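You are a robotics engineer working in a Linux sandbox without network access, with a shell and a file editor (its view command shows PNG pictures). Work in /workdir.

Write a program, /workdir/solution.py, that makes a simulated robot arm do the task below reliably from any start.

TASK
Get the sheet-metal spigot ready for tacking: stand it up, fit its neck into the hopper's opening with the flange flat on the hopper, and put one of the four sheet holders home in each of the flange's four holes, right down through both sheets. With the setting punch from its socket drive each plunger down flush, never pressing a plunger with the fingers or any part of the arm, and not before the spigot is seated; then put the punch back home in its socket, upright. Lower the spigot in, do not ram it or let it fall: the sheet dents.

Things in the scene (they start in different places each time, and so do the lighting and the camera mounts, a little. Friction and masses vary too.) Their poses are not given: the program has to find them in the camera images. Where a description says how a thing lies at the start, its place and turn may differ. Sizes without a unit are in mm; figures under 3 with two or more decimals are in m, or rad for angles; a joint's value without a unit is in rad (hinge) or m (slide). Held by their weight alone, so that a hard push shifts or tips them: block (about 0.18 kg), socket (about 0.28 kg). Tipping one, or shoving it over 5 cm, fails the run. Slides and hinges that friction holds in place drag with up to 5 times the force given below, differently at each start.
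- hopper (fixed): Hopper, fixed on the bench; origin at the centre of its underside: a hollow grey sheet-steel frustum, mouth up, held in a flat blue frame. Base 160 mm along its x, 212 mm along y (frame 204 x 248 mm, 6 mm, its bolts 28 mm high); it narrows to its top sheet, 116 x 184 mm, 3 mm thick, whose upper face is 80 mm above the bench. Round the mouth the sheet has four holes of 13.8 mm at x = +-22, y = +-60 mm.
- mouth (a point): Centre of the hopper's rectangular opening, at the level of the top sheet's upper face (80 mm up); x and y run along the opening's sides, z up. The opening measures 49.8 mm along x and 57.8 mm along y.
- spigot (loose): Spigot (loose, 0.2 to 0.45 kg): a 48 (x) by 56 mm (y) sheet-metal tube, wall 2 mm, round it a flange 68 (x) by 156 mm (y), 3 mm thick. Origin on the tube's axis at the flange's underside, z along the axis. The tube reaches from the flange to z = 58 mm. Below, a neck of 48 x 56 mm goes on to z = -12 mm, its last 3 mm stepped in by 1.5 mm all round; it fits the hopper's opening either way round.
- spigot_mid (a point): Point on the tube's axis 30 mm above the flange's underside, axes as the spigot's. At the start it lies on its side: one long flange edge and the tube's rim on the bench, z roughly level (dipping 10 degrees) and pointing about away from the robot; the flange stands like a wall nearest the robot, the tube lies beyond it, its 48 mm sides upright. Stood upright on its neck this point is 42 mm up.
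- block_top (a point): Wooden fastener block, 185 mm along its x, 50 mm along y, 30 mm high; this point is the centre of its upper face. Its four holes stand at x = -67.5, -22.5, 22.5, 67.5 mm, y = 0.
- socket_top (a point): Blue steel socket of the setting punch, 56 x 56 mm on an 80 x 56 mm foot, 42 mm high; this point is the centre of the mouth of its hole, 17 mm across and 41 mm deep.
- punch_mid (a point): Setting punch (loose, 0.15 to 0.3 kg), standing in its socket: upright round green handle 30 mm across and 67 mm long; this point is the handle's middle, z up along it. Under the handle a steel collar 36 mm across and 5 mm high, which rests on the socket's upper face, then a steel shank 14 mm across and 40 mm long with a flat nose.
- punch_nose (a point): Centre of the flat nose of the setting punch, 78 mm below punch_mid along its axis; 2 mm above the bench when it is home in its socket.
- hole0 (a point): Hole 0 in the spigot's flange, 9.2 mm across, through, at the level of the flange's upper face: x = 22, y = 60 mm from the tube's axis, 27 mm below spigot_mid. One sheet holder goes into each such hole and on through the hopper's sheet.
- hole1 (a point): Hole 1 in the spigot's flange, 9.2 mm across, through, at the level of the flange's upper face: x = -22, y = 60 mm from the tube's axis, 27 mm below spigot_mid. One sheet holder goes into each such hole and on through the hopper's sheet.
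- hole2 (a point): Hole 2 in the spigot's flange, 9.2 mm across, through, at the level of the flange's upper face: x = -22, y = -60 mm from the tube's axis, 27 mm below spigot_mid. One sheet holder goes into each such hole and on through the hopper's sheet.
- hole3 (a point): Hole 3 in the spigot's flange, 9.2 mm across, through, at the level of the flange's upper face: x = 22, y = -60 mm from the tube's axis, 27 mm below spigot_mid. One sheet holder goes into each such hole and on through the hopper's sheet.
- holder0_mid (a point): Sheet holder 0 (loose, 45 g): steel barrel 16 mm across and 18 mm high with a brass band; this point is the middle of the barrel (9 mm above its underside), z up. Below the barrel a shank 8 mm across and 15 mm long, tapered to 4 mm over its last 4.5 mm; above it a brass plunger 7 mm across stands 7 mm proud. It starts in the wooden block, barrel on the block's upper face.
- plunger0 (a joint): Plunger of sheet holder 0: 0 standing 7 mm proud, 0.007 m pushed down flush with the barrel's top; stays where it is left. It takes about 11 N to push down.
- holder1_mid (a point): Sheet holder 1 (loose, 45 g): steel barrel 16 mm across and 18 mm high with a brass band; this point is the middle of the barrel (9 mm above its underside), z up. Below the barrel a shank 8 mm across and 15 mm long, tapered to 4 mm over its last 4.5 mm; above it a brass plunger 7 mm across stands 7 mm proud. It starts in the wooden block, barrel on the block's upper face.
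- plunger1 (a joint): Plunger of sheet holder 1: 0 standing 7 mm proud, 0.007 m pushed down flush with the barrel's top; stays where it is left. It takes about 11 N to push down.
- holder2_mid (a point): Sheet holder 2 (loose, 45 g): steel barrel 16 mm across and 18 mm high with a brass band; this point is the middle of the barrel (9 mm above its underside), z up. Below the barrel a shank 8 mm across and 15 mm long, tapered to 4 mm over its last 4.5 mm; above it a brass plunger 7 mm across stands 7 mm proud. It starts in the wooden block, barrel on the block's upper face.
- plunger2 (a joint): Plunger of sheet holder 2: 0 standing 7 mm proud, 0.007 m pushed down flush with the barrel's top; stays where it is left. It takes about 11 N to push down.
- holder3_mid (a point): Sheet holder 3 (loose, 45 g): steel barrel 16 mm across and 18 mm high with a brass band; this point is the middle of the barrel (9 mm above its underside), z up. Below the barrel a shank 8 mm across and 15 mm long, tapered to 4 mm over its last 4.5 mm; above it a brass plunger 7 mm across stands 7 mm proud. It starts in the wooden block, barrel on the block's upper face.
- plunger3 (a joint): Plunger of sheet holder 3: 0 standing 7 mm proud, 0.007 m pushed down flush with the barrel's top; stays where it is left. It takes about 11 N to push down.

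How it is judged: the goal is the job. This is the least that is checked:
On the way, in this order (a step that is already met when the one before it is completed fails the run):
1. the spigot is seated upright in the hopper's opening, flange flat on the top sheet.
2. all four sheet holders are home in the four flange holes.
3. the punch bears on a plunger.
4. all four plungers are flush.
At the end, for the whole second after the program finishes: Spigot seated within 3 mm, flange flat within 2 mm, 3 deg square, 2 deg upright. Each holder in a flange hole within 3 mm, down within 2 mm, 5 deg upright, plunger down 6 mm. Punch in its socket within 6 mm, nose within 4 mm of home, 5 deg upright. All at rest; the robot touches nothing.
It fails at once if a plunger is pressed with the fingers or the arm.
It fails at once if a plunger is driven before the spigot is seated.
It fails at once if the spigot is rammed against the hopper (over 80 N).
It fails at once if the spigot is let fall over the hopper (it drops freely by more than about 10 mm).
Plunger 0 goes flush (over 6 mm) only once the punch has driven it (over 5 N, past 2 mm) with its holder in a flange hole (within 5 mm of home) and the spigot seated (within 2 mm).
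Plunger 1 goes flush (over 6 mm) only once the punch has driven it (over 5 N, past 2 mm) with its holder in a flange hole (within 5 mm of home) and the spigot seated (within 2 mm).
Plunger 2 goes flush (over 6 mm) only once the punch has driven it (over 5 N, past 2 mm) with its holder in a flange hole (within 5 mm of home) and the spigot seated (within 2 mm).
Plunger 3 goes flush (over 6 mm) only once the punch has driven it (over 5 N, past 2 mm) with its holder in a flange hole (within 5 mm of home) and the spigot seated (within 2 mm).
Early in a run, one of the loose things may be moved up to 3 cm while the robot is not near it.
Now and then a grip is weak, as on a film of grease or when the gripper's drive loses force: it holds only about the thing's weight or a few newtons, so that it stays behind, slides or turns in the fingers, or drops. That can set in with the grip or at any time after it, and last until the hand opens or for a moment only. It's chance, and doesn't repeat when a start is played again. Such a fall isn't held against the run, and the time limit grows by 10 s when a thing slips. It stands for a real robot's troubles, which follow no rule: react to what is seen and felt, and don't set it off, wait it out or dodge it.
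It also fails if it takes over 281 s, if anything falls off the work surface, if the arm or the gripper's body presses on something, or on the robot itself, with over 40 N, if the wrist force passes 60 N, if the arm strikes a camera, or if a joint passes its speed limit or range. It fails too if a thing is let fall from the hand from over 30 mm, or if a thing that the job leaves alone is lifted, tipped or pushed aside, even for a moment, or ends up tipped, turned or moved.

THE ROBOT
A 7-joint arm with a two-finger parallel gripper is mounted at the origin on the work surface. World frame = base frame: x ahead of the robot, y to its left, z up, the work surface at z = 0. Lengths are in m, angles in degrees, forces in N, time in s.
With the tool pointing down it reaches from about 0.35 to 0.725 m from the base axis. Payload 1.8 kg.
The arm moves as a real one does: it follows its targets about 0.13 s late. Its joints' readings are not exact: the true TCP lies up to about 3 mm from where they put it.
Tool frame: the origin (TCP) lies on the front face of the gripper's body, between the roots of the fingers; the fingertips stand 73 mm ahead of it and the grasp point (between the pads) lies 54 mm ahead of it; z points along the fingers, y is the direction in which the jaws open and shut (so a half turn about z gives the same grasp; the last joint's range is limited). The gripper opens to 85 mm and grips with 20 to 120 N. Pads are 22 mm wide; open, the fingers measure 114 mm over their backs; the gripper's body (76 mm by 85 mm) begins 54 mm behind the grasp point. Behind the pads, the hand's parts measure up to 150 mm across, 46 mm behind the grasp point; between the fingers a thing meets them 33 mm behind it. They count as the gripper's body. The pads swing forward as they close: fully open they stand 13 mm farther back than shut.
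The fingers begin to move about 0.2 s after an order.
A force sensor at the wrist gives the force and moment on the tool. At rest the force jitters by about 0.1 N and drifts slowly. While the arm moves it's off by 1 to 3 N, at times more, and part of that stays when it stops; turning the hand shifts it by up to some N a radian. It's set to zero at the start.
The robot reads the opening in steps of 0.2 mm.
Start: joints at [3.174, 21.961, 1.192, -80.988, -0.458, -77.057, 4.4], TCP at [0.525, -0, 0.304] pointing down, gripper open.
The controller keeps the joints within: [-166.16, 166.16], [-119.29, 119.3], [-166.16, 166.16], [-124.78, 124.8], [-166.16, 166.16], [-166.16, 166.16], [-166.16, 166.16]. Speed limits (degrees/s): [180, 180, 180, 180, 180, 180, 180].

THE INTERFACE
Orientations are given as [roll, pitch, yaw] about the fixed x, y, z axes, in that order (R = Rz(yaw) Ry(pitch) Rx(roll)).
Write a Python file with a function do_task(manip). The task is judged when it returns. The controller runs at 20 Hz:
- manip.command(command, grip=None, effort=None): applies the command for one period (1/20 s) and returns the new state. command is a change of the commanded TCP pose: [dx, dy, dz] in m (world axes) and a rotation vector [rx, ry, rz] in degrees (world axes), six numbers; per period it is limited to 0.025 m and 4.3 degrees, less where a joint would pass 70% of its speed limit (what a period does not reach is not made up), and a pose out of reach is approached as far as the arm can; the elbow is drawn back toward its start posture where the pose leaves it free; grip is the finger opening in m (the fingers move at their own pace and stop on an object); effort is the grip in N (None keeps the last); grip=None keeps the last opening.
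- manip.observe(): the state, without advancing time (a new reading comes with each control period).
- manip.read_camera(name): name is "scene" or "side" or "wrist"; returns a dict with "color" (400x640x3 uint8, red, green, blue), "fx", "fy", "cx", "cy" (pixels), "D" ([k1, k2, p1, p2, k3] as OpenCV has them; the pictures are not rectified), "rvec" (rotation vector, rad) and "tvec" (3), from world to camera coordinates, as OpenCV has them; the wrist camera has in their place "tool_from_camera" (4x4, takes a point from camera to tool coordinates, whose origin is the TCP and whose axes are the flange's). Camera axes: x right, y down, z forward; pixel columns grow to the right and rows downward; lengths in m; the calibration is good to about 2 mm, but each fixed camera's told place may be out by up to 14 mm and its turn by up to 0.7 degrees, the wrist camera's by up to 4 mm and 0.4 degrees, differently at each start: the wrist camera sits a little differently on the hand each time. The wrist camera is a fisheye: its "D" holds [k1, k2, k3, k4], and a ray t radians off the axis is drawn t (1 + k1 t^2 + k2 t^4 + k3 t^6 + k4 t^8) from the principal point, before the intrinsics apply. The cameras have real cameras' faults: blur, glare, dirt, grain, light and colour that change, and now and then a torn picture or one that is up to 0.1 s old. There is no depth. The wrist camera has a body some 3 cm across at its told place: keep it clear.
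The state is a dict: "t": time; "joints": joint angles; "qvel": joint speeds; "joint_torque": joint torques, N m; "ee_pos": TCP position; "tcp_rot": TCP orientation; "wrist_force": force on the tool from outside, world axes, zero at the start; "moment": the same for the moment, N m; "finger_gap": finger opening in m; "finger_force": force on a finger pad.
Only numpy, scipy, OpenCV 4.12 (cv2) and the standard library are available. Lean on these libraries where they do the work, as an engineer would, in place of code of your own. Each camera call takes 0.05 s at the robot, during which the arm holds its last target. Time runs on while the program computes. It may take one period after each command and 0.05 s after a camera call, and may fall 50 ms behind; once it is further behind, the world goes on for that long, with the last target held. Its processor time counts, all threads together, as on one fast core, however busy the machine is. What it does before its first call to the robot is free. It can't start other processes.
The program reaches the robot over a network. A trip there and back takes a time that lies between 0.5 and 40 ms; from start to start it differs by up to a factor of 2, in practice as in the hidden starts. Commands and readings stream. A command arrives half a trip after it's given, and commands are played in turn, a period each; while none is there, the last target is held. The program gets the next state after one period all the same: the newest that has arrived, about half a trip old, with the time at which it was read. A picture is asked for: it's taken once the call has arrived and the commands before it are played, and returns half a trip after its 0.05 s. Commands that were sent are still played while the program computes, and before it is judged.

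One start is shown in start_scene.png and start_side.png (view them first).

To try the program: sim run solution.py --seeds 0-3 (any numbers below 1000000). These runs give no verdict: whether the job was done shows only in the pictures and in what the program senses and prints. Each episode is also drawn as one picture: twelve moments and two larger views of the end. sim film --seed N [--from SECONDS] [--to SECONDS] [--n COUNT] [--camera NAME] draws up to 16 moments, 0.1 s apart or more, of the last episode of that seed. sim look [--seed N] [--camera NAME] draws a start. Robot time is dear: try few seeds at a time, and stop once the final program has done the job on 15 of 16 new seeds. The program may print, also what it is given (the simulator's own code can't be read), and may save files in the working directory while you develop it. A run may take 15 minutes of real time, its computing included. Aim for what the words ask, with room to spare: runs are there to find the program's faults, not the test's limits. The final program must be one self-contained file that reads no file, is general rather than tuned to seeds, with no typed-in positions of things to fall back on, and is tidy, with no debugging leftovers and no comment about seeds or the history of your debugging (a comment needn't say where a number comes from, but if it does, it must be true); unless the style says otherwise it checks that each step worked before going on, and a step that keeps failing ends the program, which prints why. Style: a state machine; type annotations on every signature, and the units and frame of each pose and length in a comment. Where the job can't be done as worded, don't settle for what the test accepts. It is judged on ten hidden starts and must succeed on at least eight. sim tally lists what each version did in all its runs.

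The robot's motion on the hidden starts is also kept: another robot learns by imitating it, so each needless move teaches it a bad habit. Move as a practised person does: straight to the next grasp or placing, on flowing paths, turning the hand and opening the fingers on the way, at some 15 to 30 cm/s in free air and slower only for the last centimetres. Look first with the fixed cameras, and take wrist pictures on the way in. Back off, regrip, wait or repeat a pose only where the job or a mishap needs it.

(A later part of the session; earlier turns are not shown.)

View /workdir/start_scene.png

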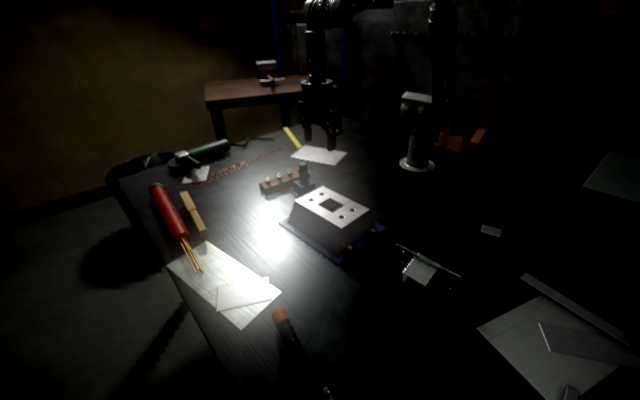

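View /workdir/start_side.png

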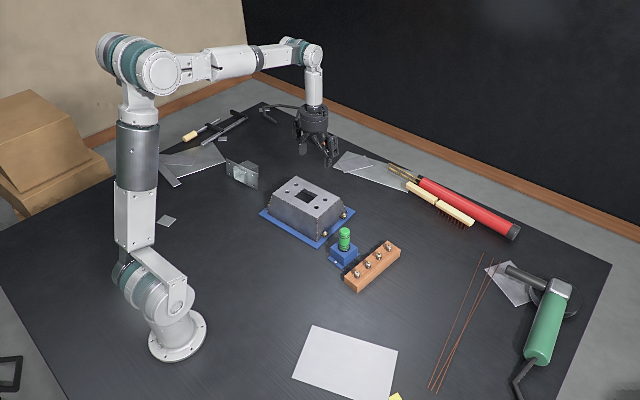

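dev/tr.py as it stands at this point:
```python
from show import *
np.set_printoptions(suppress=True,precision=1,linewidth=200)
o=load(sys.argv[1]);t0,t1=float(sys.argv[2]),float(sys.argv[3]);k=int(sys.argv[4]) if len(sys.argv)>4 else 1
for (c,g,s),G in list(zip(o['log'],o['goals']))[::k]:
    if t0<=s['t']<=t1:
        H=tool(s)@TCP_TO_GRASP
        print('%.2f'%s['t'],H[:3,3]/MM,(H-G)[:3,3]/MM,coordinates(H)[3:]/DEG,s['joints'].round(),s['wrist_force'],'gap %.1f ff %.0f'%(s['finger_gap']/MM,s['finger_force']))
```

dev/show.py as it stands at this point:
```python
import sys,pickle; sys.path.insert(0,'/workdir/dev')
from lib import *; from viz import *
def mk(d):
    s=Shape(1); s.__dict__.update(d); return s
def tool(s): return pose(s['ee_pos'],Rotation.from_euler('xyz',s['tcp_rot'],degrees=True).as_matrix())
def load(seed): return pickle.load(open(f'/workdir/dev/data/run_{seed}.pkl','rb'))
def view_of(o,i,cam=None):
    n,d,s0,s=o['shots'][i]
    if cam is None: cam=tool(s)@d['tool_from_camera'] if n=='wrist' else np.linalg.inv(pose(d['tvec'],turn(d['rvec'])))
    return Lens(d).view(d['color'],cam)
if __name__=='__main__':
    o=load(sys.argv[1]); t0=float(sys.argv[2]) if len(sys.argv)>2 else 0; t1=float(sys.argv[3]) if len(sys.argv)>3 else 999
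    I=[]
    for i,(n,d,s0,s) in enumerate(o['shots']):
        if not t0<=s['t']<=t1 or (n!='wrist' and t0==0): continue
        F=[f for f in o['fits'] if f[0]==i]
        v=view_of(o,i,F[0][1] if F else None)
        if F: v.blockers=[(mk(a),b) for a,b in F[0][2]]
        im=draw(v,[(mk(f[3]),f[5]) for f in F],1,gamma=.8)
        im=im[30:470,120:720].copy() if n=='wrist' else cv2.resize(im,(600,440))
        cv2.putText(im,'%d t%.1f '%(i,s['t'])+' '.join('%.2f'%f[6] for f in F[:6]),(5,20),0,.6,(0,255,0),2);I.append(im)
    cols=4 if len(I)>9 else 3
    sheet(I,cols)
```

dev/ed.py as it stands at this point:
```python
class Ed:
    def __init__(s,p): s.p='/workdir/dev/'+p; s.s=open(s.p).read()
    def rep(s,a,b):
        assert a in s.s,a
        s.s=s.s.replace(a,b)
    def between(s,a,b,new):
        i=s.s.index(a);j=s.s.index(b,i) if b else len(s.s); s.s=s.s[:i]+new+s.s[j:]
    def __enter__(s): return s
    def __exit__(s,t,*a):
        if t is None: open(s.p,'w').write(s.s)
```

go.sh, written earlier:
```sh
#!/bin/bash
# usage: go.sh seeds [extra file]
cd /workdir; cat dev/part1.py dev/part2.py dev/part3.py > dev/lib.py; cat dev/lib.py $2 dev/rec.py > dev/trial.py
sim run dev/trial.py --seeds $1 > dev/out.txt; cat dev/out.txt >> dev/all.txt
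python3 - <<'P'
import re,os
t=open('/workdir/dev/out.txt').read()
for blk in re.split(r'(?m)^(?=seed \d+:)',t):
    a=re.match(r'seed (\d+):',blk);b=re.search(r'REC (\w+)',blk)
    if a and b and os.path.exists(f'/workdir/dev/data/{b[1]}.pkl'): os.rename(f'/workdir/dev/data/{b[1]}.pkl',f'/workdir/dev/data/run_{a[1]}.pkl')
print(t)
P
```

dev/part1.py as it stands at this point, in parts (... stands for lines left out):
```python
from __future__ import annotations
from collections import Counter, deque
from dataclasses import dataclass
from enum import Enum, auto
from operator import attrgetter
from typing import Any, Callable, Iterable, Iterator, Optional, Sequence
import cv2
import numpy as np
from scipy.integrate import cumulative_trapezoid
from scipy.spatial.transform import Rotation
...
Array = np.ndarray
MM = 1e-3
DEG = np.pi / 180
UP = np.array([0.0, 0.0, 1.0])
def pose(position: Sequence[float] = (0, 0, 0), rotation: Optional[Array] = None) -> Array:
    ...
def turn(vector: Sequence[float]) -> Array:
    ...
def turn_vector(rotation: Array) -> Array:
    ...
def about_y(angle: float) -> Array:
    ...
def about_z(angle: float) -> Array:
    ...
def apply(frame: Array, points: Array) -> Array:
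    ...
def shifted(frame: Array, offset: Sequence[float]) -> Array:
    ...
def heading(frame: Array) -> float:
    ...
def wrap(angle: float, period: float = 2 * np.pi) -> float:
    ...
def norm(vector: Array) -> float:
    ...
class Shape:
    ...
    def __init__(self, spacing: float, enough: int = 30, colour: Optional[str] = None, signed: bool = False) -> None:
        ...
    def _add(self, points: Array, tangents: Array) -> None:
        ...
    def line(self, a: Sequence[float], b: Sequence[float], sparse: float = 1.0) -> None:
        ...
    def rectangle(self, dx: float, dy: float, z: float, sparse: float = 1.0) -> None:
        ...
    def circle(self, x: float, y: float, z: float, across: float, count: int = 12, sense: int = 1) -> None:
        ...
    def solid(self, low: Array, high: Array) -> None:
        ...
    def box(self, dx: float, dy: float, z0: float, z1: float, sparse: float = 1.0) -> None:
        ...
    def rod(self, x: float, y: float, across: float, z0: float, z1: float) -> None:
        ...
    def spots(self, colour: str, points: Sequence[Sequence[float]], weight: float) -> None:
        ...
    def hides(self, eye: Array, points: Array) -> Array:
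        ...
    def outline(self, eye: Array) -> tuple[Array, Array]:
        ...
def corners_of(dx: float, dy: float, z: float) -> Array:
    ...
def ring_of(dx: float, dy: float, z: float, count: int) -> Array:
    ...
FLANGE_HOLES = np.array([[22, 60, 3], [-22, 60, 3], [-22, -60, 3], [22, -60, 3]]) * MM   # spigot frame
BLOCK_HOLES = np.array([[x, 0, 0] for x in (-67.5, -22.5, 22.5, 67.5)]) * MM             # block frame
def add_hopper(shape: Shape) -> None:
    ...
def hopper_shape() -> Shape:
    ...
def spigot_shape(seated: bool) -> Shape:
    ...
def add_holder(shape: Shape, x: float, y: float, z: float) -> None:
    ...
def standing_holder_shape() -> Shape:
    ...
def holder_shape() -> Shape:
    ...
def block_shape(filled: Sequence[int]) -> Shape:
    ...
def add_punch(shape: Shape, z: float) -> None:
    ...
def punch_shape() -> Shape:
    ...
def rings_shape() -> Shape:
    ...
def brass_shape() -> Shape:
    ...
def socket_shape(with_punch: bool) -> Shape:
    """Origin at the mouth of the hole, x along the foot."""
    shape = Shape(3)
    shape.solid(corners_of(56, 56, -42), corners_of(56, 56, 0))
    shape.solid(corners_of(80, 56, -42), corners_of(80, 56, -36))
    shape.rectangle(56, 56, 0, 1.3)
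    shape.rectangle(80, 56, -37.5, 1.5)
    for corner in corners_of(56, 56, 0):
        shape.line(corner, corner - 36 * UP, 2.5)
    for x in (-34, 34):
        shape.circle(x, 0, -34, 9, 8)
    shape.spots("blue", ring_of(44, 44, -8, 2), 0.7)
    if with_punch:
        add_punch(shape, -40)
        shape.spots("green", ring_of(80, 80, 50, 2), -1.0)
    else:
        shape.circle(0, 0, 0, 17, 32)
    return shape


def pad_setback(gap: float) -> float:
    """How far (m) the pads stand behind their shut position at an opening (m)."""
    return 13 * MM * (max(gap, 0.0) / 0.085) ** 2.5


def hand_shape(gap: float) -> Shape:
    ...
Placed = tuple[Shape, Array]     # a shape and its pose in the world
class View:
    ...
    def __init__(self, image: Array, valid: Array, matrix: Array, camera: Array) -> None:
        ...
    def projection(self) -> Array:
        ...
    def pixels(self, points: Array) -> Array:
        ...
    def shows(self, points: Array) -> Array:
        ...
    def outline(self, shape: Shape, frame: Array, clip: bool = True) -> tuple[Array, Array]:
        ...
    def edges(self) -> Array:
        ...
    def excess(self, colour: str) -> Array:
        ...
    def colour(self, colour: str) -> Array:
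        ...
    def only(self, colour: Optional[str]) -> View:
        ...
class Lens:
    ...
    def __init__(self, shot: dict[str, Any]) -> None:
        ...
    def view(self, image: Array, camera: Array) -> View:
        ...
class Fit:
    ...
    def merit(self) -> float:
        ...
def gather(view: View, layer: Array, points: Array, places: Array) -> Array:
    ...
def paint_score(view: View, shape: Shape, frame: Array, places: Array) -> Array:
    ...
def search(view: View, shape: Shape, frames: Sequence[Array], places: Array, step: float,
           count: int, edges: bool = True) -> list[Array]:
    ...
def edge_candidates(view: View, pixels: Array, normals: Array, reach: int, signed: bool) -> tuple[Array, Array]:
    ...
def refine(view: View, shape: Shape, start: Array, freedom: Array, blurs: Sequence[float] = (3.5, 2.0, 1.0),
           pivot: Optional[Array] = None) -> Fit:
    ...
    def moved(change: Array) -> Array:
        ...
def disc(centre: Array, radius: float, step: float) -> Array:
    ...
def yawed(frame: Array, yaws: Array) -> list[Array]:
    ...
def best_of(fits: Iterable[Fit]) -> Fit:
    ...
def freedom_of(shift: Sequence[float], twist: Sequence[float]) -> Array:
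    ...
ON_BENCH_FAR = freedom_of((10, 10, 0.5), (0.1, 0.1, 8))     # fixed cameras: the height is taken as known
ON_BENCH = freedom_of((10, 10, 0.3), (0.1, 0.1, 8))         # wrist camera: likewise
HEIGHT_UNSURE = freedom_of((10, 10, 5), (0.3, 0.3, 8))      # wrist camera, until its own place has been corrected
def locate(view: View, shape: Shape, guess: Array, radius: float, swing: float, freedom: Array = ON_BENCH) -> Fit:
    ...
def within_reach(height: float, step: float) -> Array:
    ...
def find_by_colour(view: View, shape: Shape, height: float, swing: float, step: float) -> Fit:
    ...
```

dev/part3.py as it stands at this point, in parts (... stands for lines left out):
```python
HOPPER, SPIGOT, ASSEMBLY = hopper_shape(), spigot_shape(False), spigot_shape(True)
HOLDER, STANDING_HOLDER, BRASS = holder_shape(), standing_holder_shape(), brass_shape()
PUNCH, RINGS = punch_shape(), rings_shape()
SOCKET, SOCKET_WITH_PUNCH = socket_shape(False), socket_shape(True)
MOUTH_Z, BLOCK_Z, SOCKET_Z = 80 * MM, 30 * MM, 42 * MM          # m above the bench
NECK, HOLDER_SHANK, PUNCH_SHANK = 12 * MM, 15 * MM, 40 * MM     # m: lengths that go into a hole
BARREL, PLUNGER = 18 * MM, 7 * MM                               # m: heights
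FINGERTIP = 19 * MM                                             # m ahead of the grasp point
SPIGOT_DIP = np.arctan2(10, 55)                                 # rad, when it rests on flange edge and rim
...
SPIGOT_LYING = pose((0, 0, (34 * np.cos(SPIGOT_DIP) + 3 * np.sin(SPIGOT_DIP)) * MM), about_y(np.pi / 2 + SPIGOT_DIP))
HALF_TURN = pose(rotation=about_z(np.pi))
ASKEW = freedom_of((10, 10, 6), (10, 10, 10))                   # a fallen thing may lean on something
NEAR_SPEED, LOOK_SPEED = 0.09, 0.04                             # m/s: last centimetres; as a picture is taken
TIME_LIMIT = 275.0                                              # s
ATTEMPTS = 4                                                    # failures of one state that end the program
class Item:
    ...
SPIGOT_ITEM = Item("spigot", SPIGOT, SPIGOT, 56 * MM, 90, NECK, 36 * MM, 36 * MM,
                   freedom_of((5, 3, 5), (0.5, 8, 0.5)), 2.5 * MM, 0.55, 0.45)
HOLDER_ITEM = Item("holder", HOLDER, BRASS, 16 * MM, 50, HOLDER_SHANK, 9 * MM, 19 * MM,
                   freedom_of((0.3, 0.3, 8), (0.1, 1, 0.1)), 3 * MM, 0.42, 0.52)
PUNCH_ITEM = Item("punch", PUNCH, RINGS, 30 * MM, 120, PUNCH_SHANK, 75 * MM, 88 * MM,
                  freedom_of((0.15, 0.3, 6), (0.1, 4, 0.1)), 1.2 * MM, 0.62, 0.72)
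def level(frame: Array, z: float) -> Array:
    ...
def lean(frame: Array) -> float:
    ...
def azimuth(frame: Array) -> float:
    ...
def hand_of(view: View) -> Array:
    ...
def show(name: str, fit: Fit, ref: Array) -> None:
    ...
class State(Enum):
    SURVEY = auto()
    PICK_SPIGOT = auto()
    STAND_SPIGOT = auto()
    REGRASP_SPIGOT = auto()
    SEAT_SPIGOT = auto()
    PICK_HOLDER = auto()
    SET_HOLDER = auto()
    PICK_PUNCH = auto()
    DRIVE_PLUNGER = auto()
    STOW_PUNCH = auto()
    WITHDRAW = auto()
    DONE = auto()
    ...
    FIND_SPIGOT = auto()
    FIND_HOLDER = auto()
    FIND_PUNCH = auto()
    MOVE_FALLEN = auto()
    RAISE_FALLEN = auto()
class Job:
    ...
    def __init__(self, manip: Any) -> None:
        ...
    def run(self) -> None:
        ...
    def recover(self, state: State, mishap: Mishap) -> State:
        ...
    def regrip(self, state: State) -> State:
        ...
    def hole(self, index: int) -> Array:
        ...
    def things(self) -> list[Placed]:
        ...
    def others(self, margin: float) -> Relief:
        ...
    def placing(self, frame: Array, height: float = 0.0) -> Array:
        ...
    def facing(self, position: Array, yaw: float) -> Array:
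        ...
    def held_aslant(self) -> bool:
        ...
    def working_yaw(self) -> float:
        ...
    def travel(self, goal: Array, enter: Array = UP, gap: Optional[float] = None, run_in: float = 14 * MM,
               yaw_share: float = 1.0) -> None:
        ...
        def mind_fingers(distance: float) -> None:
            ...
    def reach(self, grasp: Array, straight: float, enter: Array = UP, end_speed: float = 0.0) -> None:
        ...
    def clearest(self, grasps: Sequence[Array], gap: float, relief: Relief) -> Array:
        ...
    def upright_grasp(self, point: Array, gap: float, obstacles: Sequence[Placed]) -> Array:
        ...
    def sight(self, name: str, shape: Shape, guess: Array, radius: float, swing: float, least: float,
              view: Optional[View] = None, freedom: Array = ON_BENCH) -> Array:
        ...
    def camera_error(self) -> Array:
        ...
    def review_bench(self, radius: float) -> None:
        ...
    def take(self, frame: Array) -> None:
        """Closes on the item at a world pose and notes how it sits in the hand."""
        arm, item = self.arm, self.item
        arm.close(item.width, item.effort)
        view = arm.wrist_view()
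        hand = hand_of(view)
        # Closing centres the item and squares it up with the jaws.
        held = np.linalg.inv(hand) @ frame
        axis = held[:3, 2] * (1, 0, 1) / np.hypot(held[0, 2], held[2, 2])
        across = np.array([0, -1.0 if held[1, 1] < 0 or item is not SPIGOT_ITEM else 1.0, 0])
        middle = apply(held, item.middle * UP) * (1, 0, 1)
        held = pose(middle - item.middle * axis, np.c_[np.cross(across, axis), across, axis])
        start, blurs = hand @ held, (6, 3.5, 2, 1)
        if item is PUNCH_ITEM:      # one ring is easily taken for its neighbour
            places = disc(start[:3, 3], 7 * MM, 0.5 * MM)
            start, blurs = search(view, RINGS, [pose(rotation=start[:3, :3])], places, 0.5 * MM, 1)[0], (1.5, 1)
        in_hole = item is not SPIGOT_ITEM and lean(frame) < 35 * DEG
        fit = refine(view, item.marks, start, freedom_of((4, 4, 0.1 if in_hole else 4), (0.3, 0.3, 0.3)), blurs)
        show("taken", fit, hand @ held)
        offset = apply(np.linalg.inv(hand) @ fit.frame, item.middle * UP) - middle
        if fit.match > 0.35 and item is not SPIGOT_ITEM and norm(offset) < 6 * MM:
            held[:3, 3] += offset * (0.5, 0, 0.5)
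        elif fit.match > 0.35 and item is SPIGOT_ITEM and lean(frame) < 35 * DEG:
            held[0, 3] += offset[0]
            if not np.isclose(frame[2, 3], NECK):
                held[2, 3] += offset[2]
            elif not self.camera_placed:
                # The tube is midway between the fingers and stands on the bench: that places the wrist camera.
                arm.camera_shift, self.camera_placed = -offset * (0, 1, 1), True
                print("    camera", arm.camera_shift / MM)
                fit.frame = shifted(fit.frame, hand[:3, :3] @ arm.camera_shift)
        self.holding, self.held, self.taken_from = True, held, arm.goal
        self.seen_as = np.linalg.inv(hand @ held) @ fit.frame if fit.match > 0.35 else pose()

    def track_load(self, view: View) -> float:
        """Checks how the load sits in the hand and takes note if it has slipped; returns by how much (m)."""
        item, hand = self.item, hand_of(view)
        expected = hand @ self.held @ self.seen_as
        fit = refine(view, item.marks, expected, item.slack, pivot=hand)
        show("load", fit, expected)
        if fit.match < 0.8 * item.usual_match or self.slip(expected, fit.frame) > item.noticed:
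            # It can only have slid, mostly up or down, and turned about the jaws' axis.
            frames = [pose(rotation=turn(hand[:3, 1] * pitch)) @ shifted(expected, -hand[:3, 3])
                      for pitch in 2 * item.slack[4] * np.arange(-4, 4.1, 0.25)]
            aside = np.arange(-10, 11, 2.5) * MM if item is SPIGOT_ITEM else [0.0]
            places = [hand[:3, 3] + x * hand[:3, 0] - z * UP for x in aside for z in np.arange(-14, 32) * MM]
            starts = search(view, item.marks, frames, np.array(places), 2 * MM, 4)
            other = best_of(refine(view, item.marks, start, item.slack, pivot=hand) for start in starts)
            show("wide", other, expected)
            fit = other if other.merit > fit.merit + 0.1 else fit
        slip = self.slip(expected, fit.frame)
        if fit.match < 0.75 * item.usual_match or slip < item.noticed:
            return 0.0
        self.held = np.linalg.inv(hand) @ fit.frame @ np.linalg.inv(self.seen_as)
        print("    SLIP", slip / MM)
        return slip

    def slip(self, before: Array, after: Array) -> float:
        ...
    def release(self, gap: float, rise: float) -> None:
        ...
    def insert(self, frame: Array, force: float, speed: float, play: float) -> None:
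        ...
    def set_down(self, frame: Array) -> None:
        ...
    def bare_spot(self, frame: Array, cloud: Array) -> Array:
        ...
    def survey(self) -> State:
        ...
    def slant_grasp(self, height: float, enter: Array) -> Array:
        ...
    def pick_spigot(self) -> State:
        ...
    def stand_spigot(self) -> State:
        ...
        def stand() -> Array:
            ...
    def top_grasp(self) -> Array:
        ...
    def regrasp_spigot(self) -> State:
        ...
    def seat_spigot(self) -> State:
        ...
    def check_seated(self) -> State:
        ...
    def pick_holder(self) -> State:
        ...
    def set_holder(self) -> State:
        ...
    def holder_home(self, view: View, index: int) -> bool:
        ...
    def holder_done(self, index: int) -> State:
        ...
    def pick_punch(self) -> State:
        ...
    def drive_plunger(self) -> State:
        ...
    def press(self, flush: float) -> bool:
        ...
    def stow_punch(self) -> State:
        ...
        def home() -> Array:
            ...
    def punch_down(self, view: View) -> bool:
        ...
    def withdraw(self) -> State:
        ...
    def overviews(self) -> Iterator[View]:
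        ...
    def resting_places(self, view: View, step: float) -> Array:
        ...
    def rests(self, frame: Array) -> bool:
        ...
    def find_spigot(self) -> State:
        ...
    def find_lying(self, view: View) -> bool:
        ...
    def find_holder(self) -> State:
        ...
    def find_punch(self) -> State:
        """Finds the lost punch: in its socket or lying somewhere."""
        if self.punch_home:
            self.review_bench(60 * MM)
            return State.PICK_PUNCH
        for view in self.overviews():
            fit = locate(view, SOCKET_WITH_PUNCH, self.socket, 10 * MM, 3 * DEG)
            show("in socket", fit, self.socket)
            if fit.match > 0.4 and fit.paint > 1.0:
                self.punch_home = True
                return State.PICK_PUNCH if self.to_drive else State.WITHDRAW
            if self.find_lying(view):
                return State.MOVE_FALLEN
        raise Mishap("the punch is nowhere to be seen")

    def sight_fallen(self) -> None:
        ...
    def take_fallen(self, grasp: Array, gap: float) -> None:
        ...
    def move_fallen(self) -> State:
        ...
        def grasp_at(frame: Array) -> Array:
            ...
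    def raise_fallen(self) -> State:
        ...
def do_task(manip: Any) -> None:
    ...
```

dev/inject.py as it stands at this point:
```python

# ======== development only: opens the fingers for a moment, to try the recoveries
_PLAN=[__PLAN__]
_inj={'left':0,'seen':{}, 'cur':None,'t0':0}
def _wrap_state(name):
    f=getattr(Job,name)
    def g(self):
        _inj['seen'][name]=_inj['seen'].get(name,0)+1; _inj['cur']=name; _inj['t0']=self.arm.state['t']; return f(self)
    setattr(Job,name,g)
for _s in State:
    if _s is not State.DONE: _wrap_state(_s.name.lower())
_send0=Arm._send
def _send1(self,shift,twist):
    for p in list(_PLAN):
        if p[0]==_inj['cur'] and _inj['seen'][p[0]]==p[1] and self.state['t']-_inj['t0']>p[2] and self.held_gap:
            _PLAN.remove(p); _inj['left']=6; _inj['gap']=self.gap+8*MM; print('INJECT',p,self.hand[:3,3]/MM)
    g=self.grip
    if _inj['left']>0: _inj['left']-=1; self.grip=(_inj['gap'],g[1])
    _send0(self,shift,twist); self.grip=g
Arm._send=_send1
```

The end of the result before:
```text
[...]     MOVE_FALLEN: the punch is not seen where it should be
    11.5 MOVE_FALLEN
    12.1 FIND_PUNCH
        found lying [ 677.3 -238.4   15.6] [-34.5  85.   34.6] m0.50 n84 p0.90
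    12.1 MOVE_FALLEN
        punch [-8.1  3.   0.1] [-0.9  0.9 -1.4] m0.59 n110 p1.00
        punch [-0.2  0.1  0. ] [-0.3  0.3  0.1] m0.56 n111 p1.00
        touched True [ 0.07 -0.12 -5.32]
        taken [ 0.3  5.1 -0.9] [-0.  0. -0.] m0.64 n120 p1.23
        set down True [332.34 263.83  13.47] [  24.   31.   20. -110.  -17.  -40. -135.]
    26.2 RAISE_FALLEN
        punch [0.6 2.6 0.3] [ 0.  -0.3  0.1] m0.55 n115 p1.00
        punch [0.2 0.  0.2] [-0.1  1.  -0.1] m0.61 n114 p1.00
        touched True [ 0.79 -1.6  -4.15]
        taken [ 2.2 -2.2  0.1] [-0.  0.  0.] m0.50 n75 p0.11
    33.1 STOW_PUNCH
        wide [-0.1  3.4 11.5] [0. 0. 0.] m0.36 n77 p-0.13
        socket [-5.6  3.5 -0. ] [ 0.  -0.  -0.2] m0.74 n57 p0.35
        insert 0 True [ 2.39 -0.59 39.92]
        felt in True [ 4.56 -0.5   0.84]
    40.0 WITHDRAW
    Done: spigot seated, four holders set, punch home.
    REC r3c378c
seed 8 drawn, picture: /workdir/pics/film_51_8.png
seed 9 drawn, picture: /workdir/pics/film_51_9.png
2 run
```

```bash
cd /workdir/dev; python3 tr.py 8 17.4 21 2 | awk -F']' '{print $1"]"$2"]"$3"]"$4"]"$5"]"$6}'; python3 tr.py 8 10.5 13 3 | awk -F']' '{print $1"]"$2"]"$5"]"$6}'; python3 show.py 8 9 22
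```

View /workdir/m.png

```text
17.47 [424.8 248.4  19. ] [ 1.   0.2 -0.6] [ 5.  -1.  -0.1] [  33.   33.    3. -106.   -3.  -41.   33.] [ 0.3 -0.   6.8] gap 27.2 ff 102
17.57 [423.7 248.8  18.5] [-0.   0.6 -1. ] [ 4.7 -0.8  0.1] [  33.   33.    3. -106.   -3.  -41.   32.] [-0.5  0.8  0.3] gap 37.9 ff 0
17.67 [422.6 247.7  18.5] [-1.1 -0.5 -2.9] [ 4.7 -0.6 -0. ] [  33.   33.    2. -106.   -3.  -41.   32.] [-0.1  0.6  0.2] gap 48.0 ff 0
17.77 [421.8 246.8  18.9] [ -2.   -1.4 -10.7] [ 4.8 -0.4 -0.2] [  33.   33.    2. -106.   -2.  -41.   32.] [ 0.4  0.4 -0.5] gap 48.0 ff 0
17.87 [421.9 246.7  24.3] [ -1.9  -1.5 -19.1] [ 4.7 -0.3 -0.2] [  33.   32.    2. -105.   -2.  -42.   32.] [-0.4  0.9 -1.2] gap 48.0 ff 0
17.97 [423.  247.1  36.7] [ -0.8  -1.1 -21.2] [ 4.7 -0.4 -0.1] [  33.   31.    2. -105.   -2.  -44.   32.] [ 0.8 -0.5 -0.2] gap 48.0 ff 0
18.07 [423.5 247.5  50.9] [ -0.3  -0.7 -18.5] [ 4.7 -0.5 -0.1] [  33.   30.    2. -104.   -2.  -46.   32.] [0.7 0.6 0.4] gap 48.0 ff 0
18.17 [423.8 247.6  63.5] [  0.   -0.6 -10.5] [ 4.7 -0.6 -0.1] [  33.   29.    2. -103.   -2.  -47.   32.] [ 0.6 -0.2  0.8] gap 48.0 ff 0
18.56 [423.5 248.1  74. ] [-0.2 -0.2 -1. ] [ 4.7 -0.6 -0. ] [  34.   28.    2. -103.   -1.  -49.   31.] [0.4 0.  0. ] gap 48.0 ff 0
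18.66 [423.5 248.1  74.5] [-0.3 -0.1 -4.5] [ 4.7 -0.6 -0. ] [  34.   28.    2. -103.   -1.  -49.   31.] [ 0.6 -0.1 -0.5] gap 48.0 ff 0
18.76 [423.4 248.1  77.4] [-0.4 -0.1 -8.4] [ 4.7 -0.6 -0. ] [  34.   28.    2. -103.   -1.  -49.   31.] [ 0.5 -0.3 -0.6] gap 48.0 ff 0
18.86 [423.6 248.2  83.3] [-0.4  0.  -9. ] [ 4.8 -0.5 -0. ] [  34.   27.    1. -102.   -1.  -50.   31.] [ 0.5 -0.3 -0. ] gap 48.0 ff 0
18.96 [423.3 249.1  89.8] [-1.2  0.9 -7.9] [ 4.9  0.1 -0.1] [  34.   27.    1. -101.   -1.  -52.   31.] [0.2 0.3 0. ] gap 48.0 ff 0
19.06 [423.5 249.7  96.6] [-1.7  1.5 -5.5] [4.9 1.3 0. ] [  33.   27.    2. -100.   -0.  -54.   30.] [-0.1  0.2  0.1] gap 48.0 ff 0
19.16 [425.5 249.8 103. ] [-0.6  1.6 -2.6] [5.  3.1 0.1] [ 32.  27.   2. -97.   1. -58.  29.] [-0.2 -0.5  0.4] gap 48.0 ff 0
19.26 [427.  250.4 107. ] [-0.4  2.2 -1.1] [5.1 6.1 0.1] [ 31.  29.   3. -95.   2. -62.  28.] [0.2 0.3 0.5] gap 48.0 ff 0
19.36 [428.4 250.1 109.8] [-0.4  1.9  0.1] [ 5.2 10.   0.1] [ 29.  31.   4. -91.   3. -67.  26.] [1.4 0.1 0.4] gap 48.0 ff 0
19.46 [429.9 250.  111.4] [-0.3  1.8  1.3] [ 5.3 14.6 -0. ] [ 27.  33.   5. -87.   4. -73.  25.] [0.3 0.5 1.1] gap 48.0 ff 0
19.56 [431.6 249.7 112. ] [-0.1  1.5  2.4] [ 5.4 19.7 -0.1] [ 26.  36.   7. -82.   5. -79.  25.] [ 0.8 -0.2  0. ] gap 48.0 ff 0
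19.66 [433.2 249.4 111.4] [0.2 1.2 3.6] [ 5.5 24.9 -0.2] [ 24.  40.   8. -78.   5. -86.  24.] [0.8 0.7 1.5] gap 48.0 ff 0
19.76 [434.8 248.9 109.8] [0.7 0.7 4.7] [ 5.6 29.8 -0.2] [ 23.  43.   9. -73.   6. -91.  24.] [ 0.9 -0.2  1.2] gap 48.0 ff 0
19.86 [436.6 247.7 107.1] [ 1.6 -0.5  5.9] [ 5.6 34.2 -0.2] [ 22.  46.  10. -70.   6. -96.  24.] [1.5 0.3 1.3] gap 48.0 ff 0
19.96 [438.8 245.2 103.3] [ 3.2 -3.   7.1] [ 5.4 37.7 -0.5] [  21.   49.   11.  -67.    6. -100.   24.] [0.9 0.1 1.2] gap 48.0 ff 0
20.06 [440.1 244.   98.5] [ 4.1 -4.2  8.6] [ 5.4 40.3 -0.8] [  20.   51.   12.  -64.    6. -102.   24.] [1.  0.8 1.6] gap 48.0 ff 0
20.16 [440.  244.8  92.7] [ 3.7 -3.5 10.7] [ 5.5 42.3 -0.7] [  20.   53.   12.  -63.    7. -104.   24.] [1.2 0.3 1.4] gap 48.0 ff 0
20.26 [438.9 245.9  85.2] [ 2.6 -2.3 12.4] [ 5.6 43.7 -0.5] [  20.   54.   13.  -62.    7. -105.   24.] [1.7 0.  1.3] gap 48.0 ff 0
20.36 [437.5 246.5  77. ] [ 1.2 -1.7 11.6] [ 5.6 44.6 -0.4] [  20.   55.   13.  -62.    7. -105.   24.] [ 1.4 -0.7  1.1] gap 48.0 ff 0
20.46 [437.6 247.5  69. ] [ 1.3 -0.7  8.1] [ 5.7 44.7 -0.2] [  20.   56.   13.  -62.    7. -104.   24.] [1.2 0.5 0.2] gap 48.0 ff 0
20.56 [438.  248.4  63.6] [1.7 0.2 9.4] [ 5.8 44.7 -0. ] [  20.   56.   13.  -62.    7. -104.   24.] [1.6 0.1 1.3] gap 48.0 ff 0
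20.66 [438.1 248.7  57.4] [ 1.8  0.5 13.6] [ 5.8 44.7  0.1] [  20.   57.   13.  -62.    7. -103.   24.] [2.  0.4 1.4] gap 48.0 ff 0
20.76 [436.8 248.6  48.6] [ 0.5  0.4 14.3] [ 6.8 45.   0.8] [  19.   57.   13.  -63.    7. -102.   23.] [ 0.5 -1.4  6.3] gap 48.0 ff 2
20.86 [433.2 250.4  46.7] [-3.1  2.1 -0.4] [ 7.2 46.   1.9] [  19.   58.   13.  -63.    8. -103.   23.] [ 2.3 -3.6 27.8] gap 48.0 ff 0
20.96 [434.1 250.5  46.7] [-2.2  2.3 -2.4] [ 7.1 45.8  1.8] [  19.   58.   13.  -63.    8. -102.   23.] [ 2.6 -1.3 17.6] gap 48.0 ff 0
10.57 [ 596.2 -193.6   93.3] [ 1.3  1.6 10.6] [-0.4  1.1  0. ] gap 48.0 ff 0
10.88 [ 595.4 -194.9   80.3] [0.5 0.3 5.2] [-0.1  0.5  0. ] gap 48.0 ff 0
11.03 [ 594.7 -197.5   73.3] [-0.  -2.  14.2] [-0.   0.4  0.1] gap 48.0 ff 0
11.18 [ 594.3 -196.6   57.3] [-0.2 -1.  15.7] [-0.3  0.3  0.3] gap 48.0 ff 0
11.33 [ 594.5 -195.2   40.7] [-0.1  0.4  9.5] [-0.1 -0.2  0.1] gap 48.0 ff 0
11.48 [ 594.6 -194.8   31.3] [0.  0.8 3.4] [ 0.2  0.  -0.4] gap 48.0 ff 0
11.63 [ 594.8 -195.3   27.7] [0.2 0.3 2.9] [ 0.2  0.3 -0.1] gap 48.0 ff 0
11.78 [ 594.7 -195.5   24.7] [0.2 0.1 2.8] [0.1 0.1 0.4] gap 48.0 ff 0
11.93 [ 594.6 -195.6   21.6] [0.1 0.  2.7] [0.2 0.2 0. ] gap 48.0 ff 0
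12.08 [ 594.6 -195.6   18.6] [ 0.  -0.   2.7] [ 0.3  0.4 -0.2] gap 48.0 ff 0
12.23 [ 594.6 -195.6   15.6] [ 0.  -0.   2.7] [0.1 0.2 0.1] gap 48.0 ff 0
12.38 [ 594.7 -195.7   14.2] [ 0.1 -0.1 -0.1] [ 0.2 -0.   7.9] gap 48.0 ff 3
12.53 [ 594.7 -195.6   14.2] [ 0.1 -0.  -3.1] [ 0.2 -0.   8.6] gap 48.0 ff 4
12.68 [ 594.  -195.5   14.3] [-0.5  0.1 -6.1] [ 1.9 -0.6  2.2] gap 48.0 ff 1
12.83 [ 591.3 -194.3   15.1] [-3.3  1.3 -5.3] [-0.1  0.5 -0. ] gap 48.0 ff 0
12.98 [ 593.  -195.    17.8] [-1.5  0.6 -2.6] [-0.1  0.2 -0.2] gap 37.3 ff 0
```

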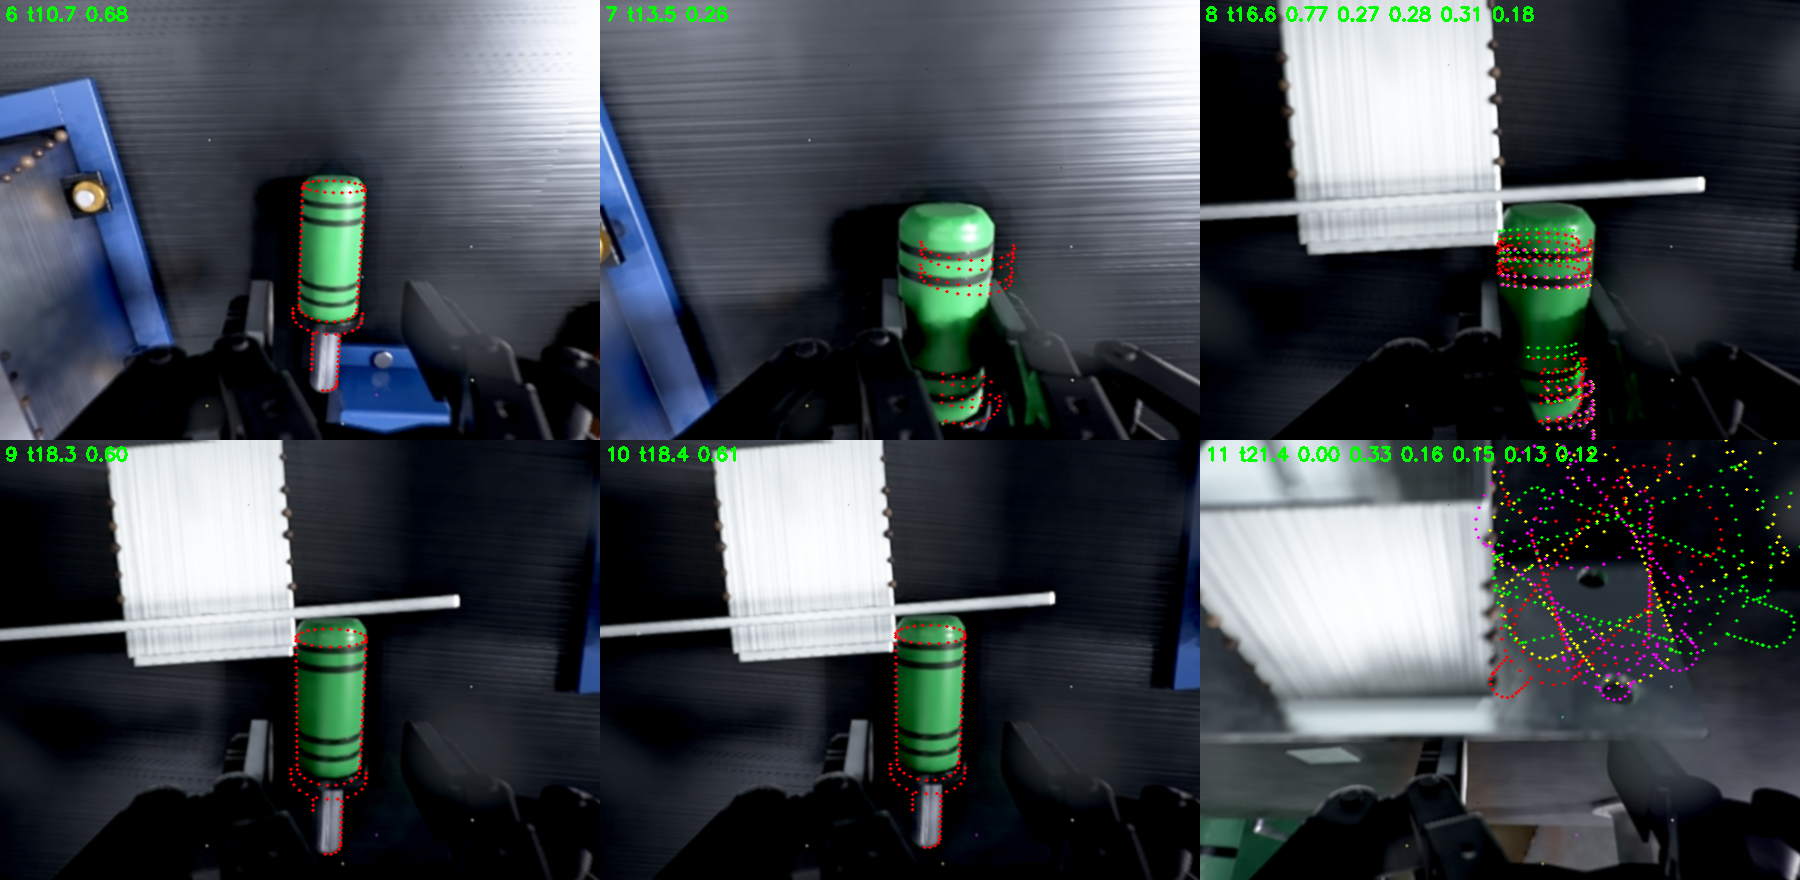

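```bash
cd /workdir/dev && python3 - <<'E'
from ed import Ed
with Ed('part1.py') as e:
    e.rep("/ 0.085) ** 2.5","/ 0.085) ** 1.7")
    e.rep('''x along the foot."""
    shape = Shape(3)''','''x along the foot."""
    shape = Shape(3, 80 if with_punch else 50)''')
with Ed('part3.py') as e:
    e.rep('''        start, blurs = hand @ held, (6, 3.5, 2, 1)
        if item is PUNCH_ITEM:      #''','''        start, blurs = hand @ held, (6, 3.5, 2, 1)
        in_hole = item is not SPIGOT_ITEM and lean(frame) < 35 * DEG
        if in_hole and item is PUNCH_ITEM:      #''')
    e.rep('''        in_hole = item is not SPIGOT_ITEM and lean(frame) < 35 * DEG
        fit = refine''','''        fit = refine''')
    e.rep('''            if fit.match > 0.4 and fit.paint > 1.0:
''','''            empty = refine(view, SOCKET, fit.frame, ON_BENCH, (1.5, 1))
            show("  empty", empty, self.socket)
            if fit.match > 0.4 and (fit.paint > 1.1 or fit.match > empty.match + 0.05):
''')
E
cat part1.py part2.py part3.py > lib.py
cat > t14.py <<'E'
from show import *
np.set_printoptions(suppress=True,precision=2,linewidth=170)
HOLE=Shape(1,14);HOLE.circle(0,0,0,9,16)
for sd in ('0a',1,2,3,4,'5b'):
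    o=load(sd)
    for f in o['fits']:
        if o['shots'][f[0]][0]!='wrist': continue
        z=f[4][2,3];n=len(f[3]['rods'])//2
        v=None
        if abs(z-.03)<1e-6 and f[3]['paint'] and len(f[3]['points'])>150:
            v=view_of(o,f[0],f[1]);v.blockers=[(mk(a),b) for a,b in f[2]]
            b=locate(v,block_shape(range(4-n,4)),f[4],.02,.1).frame
            r=[]
            for k in range(4):
                s=b@pose(BLOCK_HOLES[k]);fr=freedom_of((1,1,.3),(.1,.1,.1))
                a=refine(v,STANDING_HOLDER,s,fr,(1.5,1));h=refine(v,HOLE,s,fr,(1.5,1))
                r.append('%s %.2f/%.2f h%.2f'%('F' if k>=4-n else 'e',a.match,a.paint,h.match))
            print(sd,f[0],' | '.join(r))
        if abs(z-.042)<1e-6:
            v=view_of(o,f[0],f[1]);v.blockers=[(mk(a),b) for a,b in f[2]]
            g=level(f[4],z)@pose(rotation=about_z(wrap(heading(f[4]),np.pi/2)-heading(f[4])))
            a=locate(v,SOCKET_WITH_PUNCH,g,.01,.05);e=refine(v,SOCKET,a.frame,ON_BENCH,(1.5,1))
            print('    socket',sd,f[0],'F' if n else 'e','%.2f %.2f  %.2f'%(a.match,a.paint,e.match))
E
python3 t14.py
cd ..; sed "s/__PLAN__/('stand_spigot',1,0.9)/; s/\['left'\]=6/['left']=10/; s/self.gap+8\*MM/self.gap+1.1*MM/" dev/inject.py > dev/extra.py; cat >> dev/extra.py <<'E'
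Job.pick_holder=lambda self: State.DONE
E
dev/go.sh 10-11 dev/extra.py >/dev/null; cut -c1-150 dev/out.txt | grep -v "first\|afar"
```

```text
0a 15 F 0.46/-0.19 h0.30 | F 0.46/-0.21 h0.37 | F 0.30/-0.27 h0.49 | F 0.29/-0.26 h0.31
0a 20 e 0.09/-0.93 h0.66 | F 0.43/-0.52 h0.36 | F 0.48/-0.43 h0.28 | F 0.50/-0.37 h0.35
0a 24 e 0.12/-0.57 h0.51 | e 0.07/-0.74 h0.55 | F 0.41/-0.20 h0.32 | F 0.44/-0.04 h0.32
0a 28 e 0.15/-0.46 h0.20 | e 0.12/-0.77 h0.29 | e 0.04/-0.90 h0.61 | F 0.34/-0.20 h0.33
0a 29 e 0.15/-0.38 h0.40 | e 0.09/-0.77 h0.53 | e 0.05/-0.83 h0.63 | F 0.42/-0.19 h0.24
    socket 0a 34 F 0.57 0.36  0.44
    socket 0a 35 F 0.57 0.72  0.48
    socket 0a 36 F 0.58 0.45  0.47
    socket 0a 38 F 0.53 0.15  0.42
    socket 0a 39 F 0.58 0.94  0.48
    socket 0a 49 e 0.36 0.62  0.37
    socket 0a 52 e 0.40 0.76  0.42
1 16 F 0.41/-0.64 h0.26 | F 0.55/-0.58 h0.34 | F 0.39/-0.69 h0.42 | F 0.41/-0.61 h0.28
1 20 e 0.14/-0.43 h0.00 | F 0.43/-0.61 h0.24 | F 0.47/-0.64 h0.34 | F 0.40/-0.64 h0.36
1 25 e 0.12/-1.00 h0.69 | e 0.14/-0.46 h0.00 | F 0.45/-0.71 h0.28 | F 0.50/-0.60 h0.35
1 29 e 0.00/0.00 h0.00 | e 0.11/-1.00 h0.71 | e 0.13/-0.38 h0.00 | F 0.44/-0.61 h0.27
    socket 1 33 F 0.46 1.52  0.44
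    socket 1 39 e 0.42 1.24  0.44
    socket 1 40 F 0.46 1.43  0.53
    socket 1 42 F 0.44 1.52  0.47
    socket 1 50 e 0.48 1.07  0.66
    socket 1 51 F 0.46 1.52  0.54
2 11 F 0.38/-0.61 h0.38 | F 0.44/-0.73 h0.35 | F 0.46/-0.67 h0.32 | F 0.52/-0.66 h0.20
2 15 e 0.15/-0.85 h0.51 | F 0.45/-0.65 h0.39 | F 0.35/-0.69 h0.35 | F 0.53/-0.65 h0.26
2 19 e 0.07/-1.00 h0.83 | e 0.08/-0.65 h0.00 | F 0.38/-0.50 h0.32 | F 0.47/-0.54 h0.27
2 23 e 0.00/0.00 h0.00 | e 0.04/-1.00 h0.84 | e 0.16/-0.73 h0.00 | F 0.45/-0.38 h0.46
    socket 2 27 F 0.63 1.45  0.48
    socket 2 37 e 0.46 1.15  0.67
    socket 2 38 F 0.47 1.46  0.41
3 11 F 0.48/-0.67 h0.36 | F 0.50/-0.71 h0.31 | F 0.49/-0.76 h0.18 | F 0.48/-0.78 h0.26
3 15 e 0.19/-1.00 h0.92 | F 0.52/-0.72 h0.17 | F 0.44/-0.72 h0.43 | F 0.54/-0.72 h0.18
3 19 e 0.22/-1.00 h0.93 | e 0.10/-1.00 h0.90 | F 0.43/-0.70 h0.29 | F 0.49/-0.64 h0.40
3 23 e 0.15/-1.00 h0.76 | e 0.12/-1.00 h0.75 | e 0.22/-1.00 h0.78 | F 0.50/-0.46 h0.37
    socket 3 27 F 0.61 1.50  0.48
    socket 3 37 e 0.46 1.24  0.66
    socket 3 38 F 0.48 1.60  0.46
4 11 F 0.46/-0.31 h0.50 | F 0.51/-0.32 h0.35 | F 0.50/-0.39 h0.21 | F 0.50/-0.43 h0.25
4 15 e 0.18/-1.00 h0.87 | F 0.48/-0.38 h0.45 | F 0.46/-0.35 h0.39 | F 0.52/-0.39 h0.27
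4 20 e 0.17/-1.00 h0.87 | e 0.16/-1.00 h0.84 | F 0.44/-0.37 h0.43 | F 0.47/-0.22 h0.49
4 25 e 0.16/-1.00 h0.82 | e 0.17/-1.00 h0.85 | e 0.15/-1.00 h0.85 | F 0.49/-0.32 h0.41
    socket 4 29 F 0.62 1.52  0.51
    socket 4 39 e 0.46 1.15  0.66
    socket 4 40 F 0.53 1.59  0.50
5b 11 F 0.49/-0.58 h0.27 | F 0.46/-0.65 h0.18 | F 0.43/-0.62 h0.21 | F 0.59/-0.56 h0.17
5b 21 e 0.22/-1.00 h0.90 | F 0.43/-0.60 h0.25 | F 0.29/-0.70 h0.26 | F 0.38/-0.62 h0.32
5b 25 e 0.21/-1.00 h0.85 | e 0.16/-1.00 h0.82 | F 0.44/-0.67 h0.21 | F 0.46/-0.62 h0.24
5b 29 e 0.19/-1.00 h0.91 | e 0.21/-1.00 h0.91 | e 0.23/-1.00 h0.84 | F 0.49/-0.45 h0.25
    socket 5b 33 F 0.57 1.61  0.47
    socket 5b 35 F 0.15 0.00  0.22
    socket 5b 39 F 0.06 0.00  0.10
    socket 5b 41 F 0.00 0.00  0.00
    socket 5b 43 F 0.00 0.00  0.00
seed 10: ran (17.97 s, 1.12 s of it while the program computed)
  peaks (forces smoothed over 0.04 s; joint_speed as a share of its limit): {'wrist_N': 7.5, 'joint_speed': 0.5}
  printed:
    0.0 SURVEY
        hopper start [  1.4 -15.4  -3.5] [0.1 0.  0.3] m0.96 n164 p0.75
    0.6 PICK_SPIGOT
        spigot lying [-2.9 -5.9 -3.7] [-0.   0.3 -1. ] m0.64 n301 p0.00
        taken [ 0.3  1.4 -2.7] [ 0.1  0.2 -0.1] m0.63 n139 p0.00
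    4.6 STAND_SPIGOT
    INJECT ('stand_spigot', 1, 0.9) [553.09 245.21  84.24]
        load [-0.2 -0.5 -0.5] [-0.4  0.   0.1] m0.60 n139 p0.00
        set down True [553.79 245.48   7.21] [ 65.  71. -26. -75. -40. -74. 135.]
    10.3 REGRASP_SPIGOT
        spigot standing [ 1.4  1.6 -4.3] [0.5 0.1 0.1] m0.70 n210 p0.00
        taken [ 1.2  0.3 -4.5] [0.3 0.1 0.1] m0.70 n213 p0.00
        camera [-0.    1.19 -4.51]
    11.2 SEAT_SPIGOT
        load [0.2 0.  0.5] [ 0.1 -0.3 -0. ] m0.61 n194 p0.00
        hopper [ 0.1 -1.2 -0.1] [0.  0.1 0. ] m0.92 n88 p0.53
        load [-0.1  0.1  0.3] [ 0.  -0.3 -0. ] m0.64 n199 p0.00
        hopper [-0.2  0.6  0.2] [-0. -0.  0.] m0.85 n65 p0.42
        insert 0 True [ 0.22 -0.04 -0.06]
        spigot seated [-0.6 -0.2  0. ] [0.1 0.2 0.3] m0.58 n210 p0.00
    16.6 PICK_HOLDER
    Done: spigot seated, four holders set, punch home.
    REC r44ee06
seed 11: ran (18.4 s, 1.23 s of it while the program computed)
  peaks (forces smoothed over 0.04 s; joint_speed as a share of its limit): {'wrist_N': 11.38, 'joint_speed': 0.42}
  printed:
    0.0 SURVEY
        hopper start [-11.5 -10.2  -1.5] [-0.3  0.2 -0.3] m0.92 n185 p0.60
    0.6 PICK_SPIGOT
        spigot lying [ 1.9 -1.7 -2.7] [ 0.   0.3 -1.9] m0.63 n300 p0.00
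        taken [-1.  -2.1 -1.5] [-0.1  0.4  0. ] m0.67 n137 p0.00
    4.8 STAND_SPIGOT
    INJECT ('stand_spigot', 1, 0.9) [557.88 359.36  83.3 ]
        load [-0.1 -0.5 -5.7] [ 0.7  0.9 -0. ] m0.68 n135 p0.00
        wide [-0.1 -0.5 -5.7] [ 0.7  0.9 -0. ] m0.68 n135 p0.00
        SLIP 5.826252422066285
        set down True [557.33 360.83   6.65] [ 69.  75. -24. -62. -42. -79. 129.]
    10.2 REGRASP_SPIGOT
        spigot standing [-2.6  1.4 -3.5] [ 0.1  0.5 -0. ] m0.68 n200 p0.00
        taken [-1.5 -2.5 -3.7] [-0.1  0.4  0.1] m0.74 n210 p0.00
        camera [-0.   -2.47 -3.69]
    11.0 SEAT_SPIGOT
        load [ 0.1 -0.   0.4] [-0.  -0.1  0.1] m0.62 n206 p0.00
        hopper [-0.8  3.4  0. ] [ 0.   0.1 -0. ] m0.88 n86 p0.46
        load [ 0.3 -0.1  0.3] [-0.1 -0.3  0.1] m0.62 n206 p0.00
        hopper [ 0.2  0.6 -0. ] [0. 0. 0.] m0.86 n65 p0.44
        insert 0 True [ 0.31 -0.67  0.48]
        spigot seated [-0.2  0.6  0.2] [-0.2  0.  -0.1] m0.58 n216 p0.00
    17.0 PICK_HOLDER
    Done: spigot seated, four holders set, punch home.
    REC rd8622a
seed 10 drawn, picture: /workdir/pics/film_53_10.png
seed 11 drawn, picture: /workdir/pics/film_53_11.png
2 run
```

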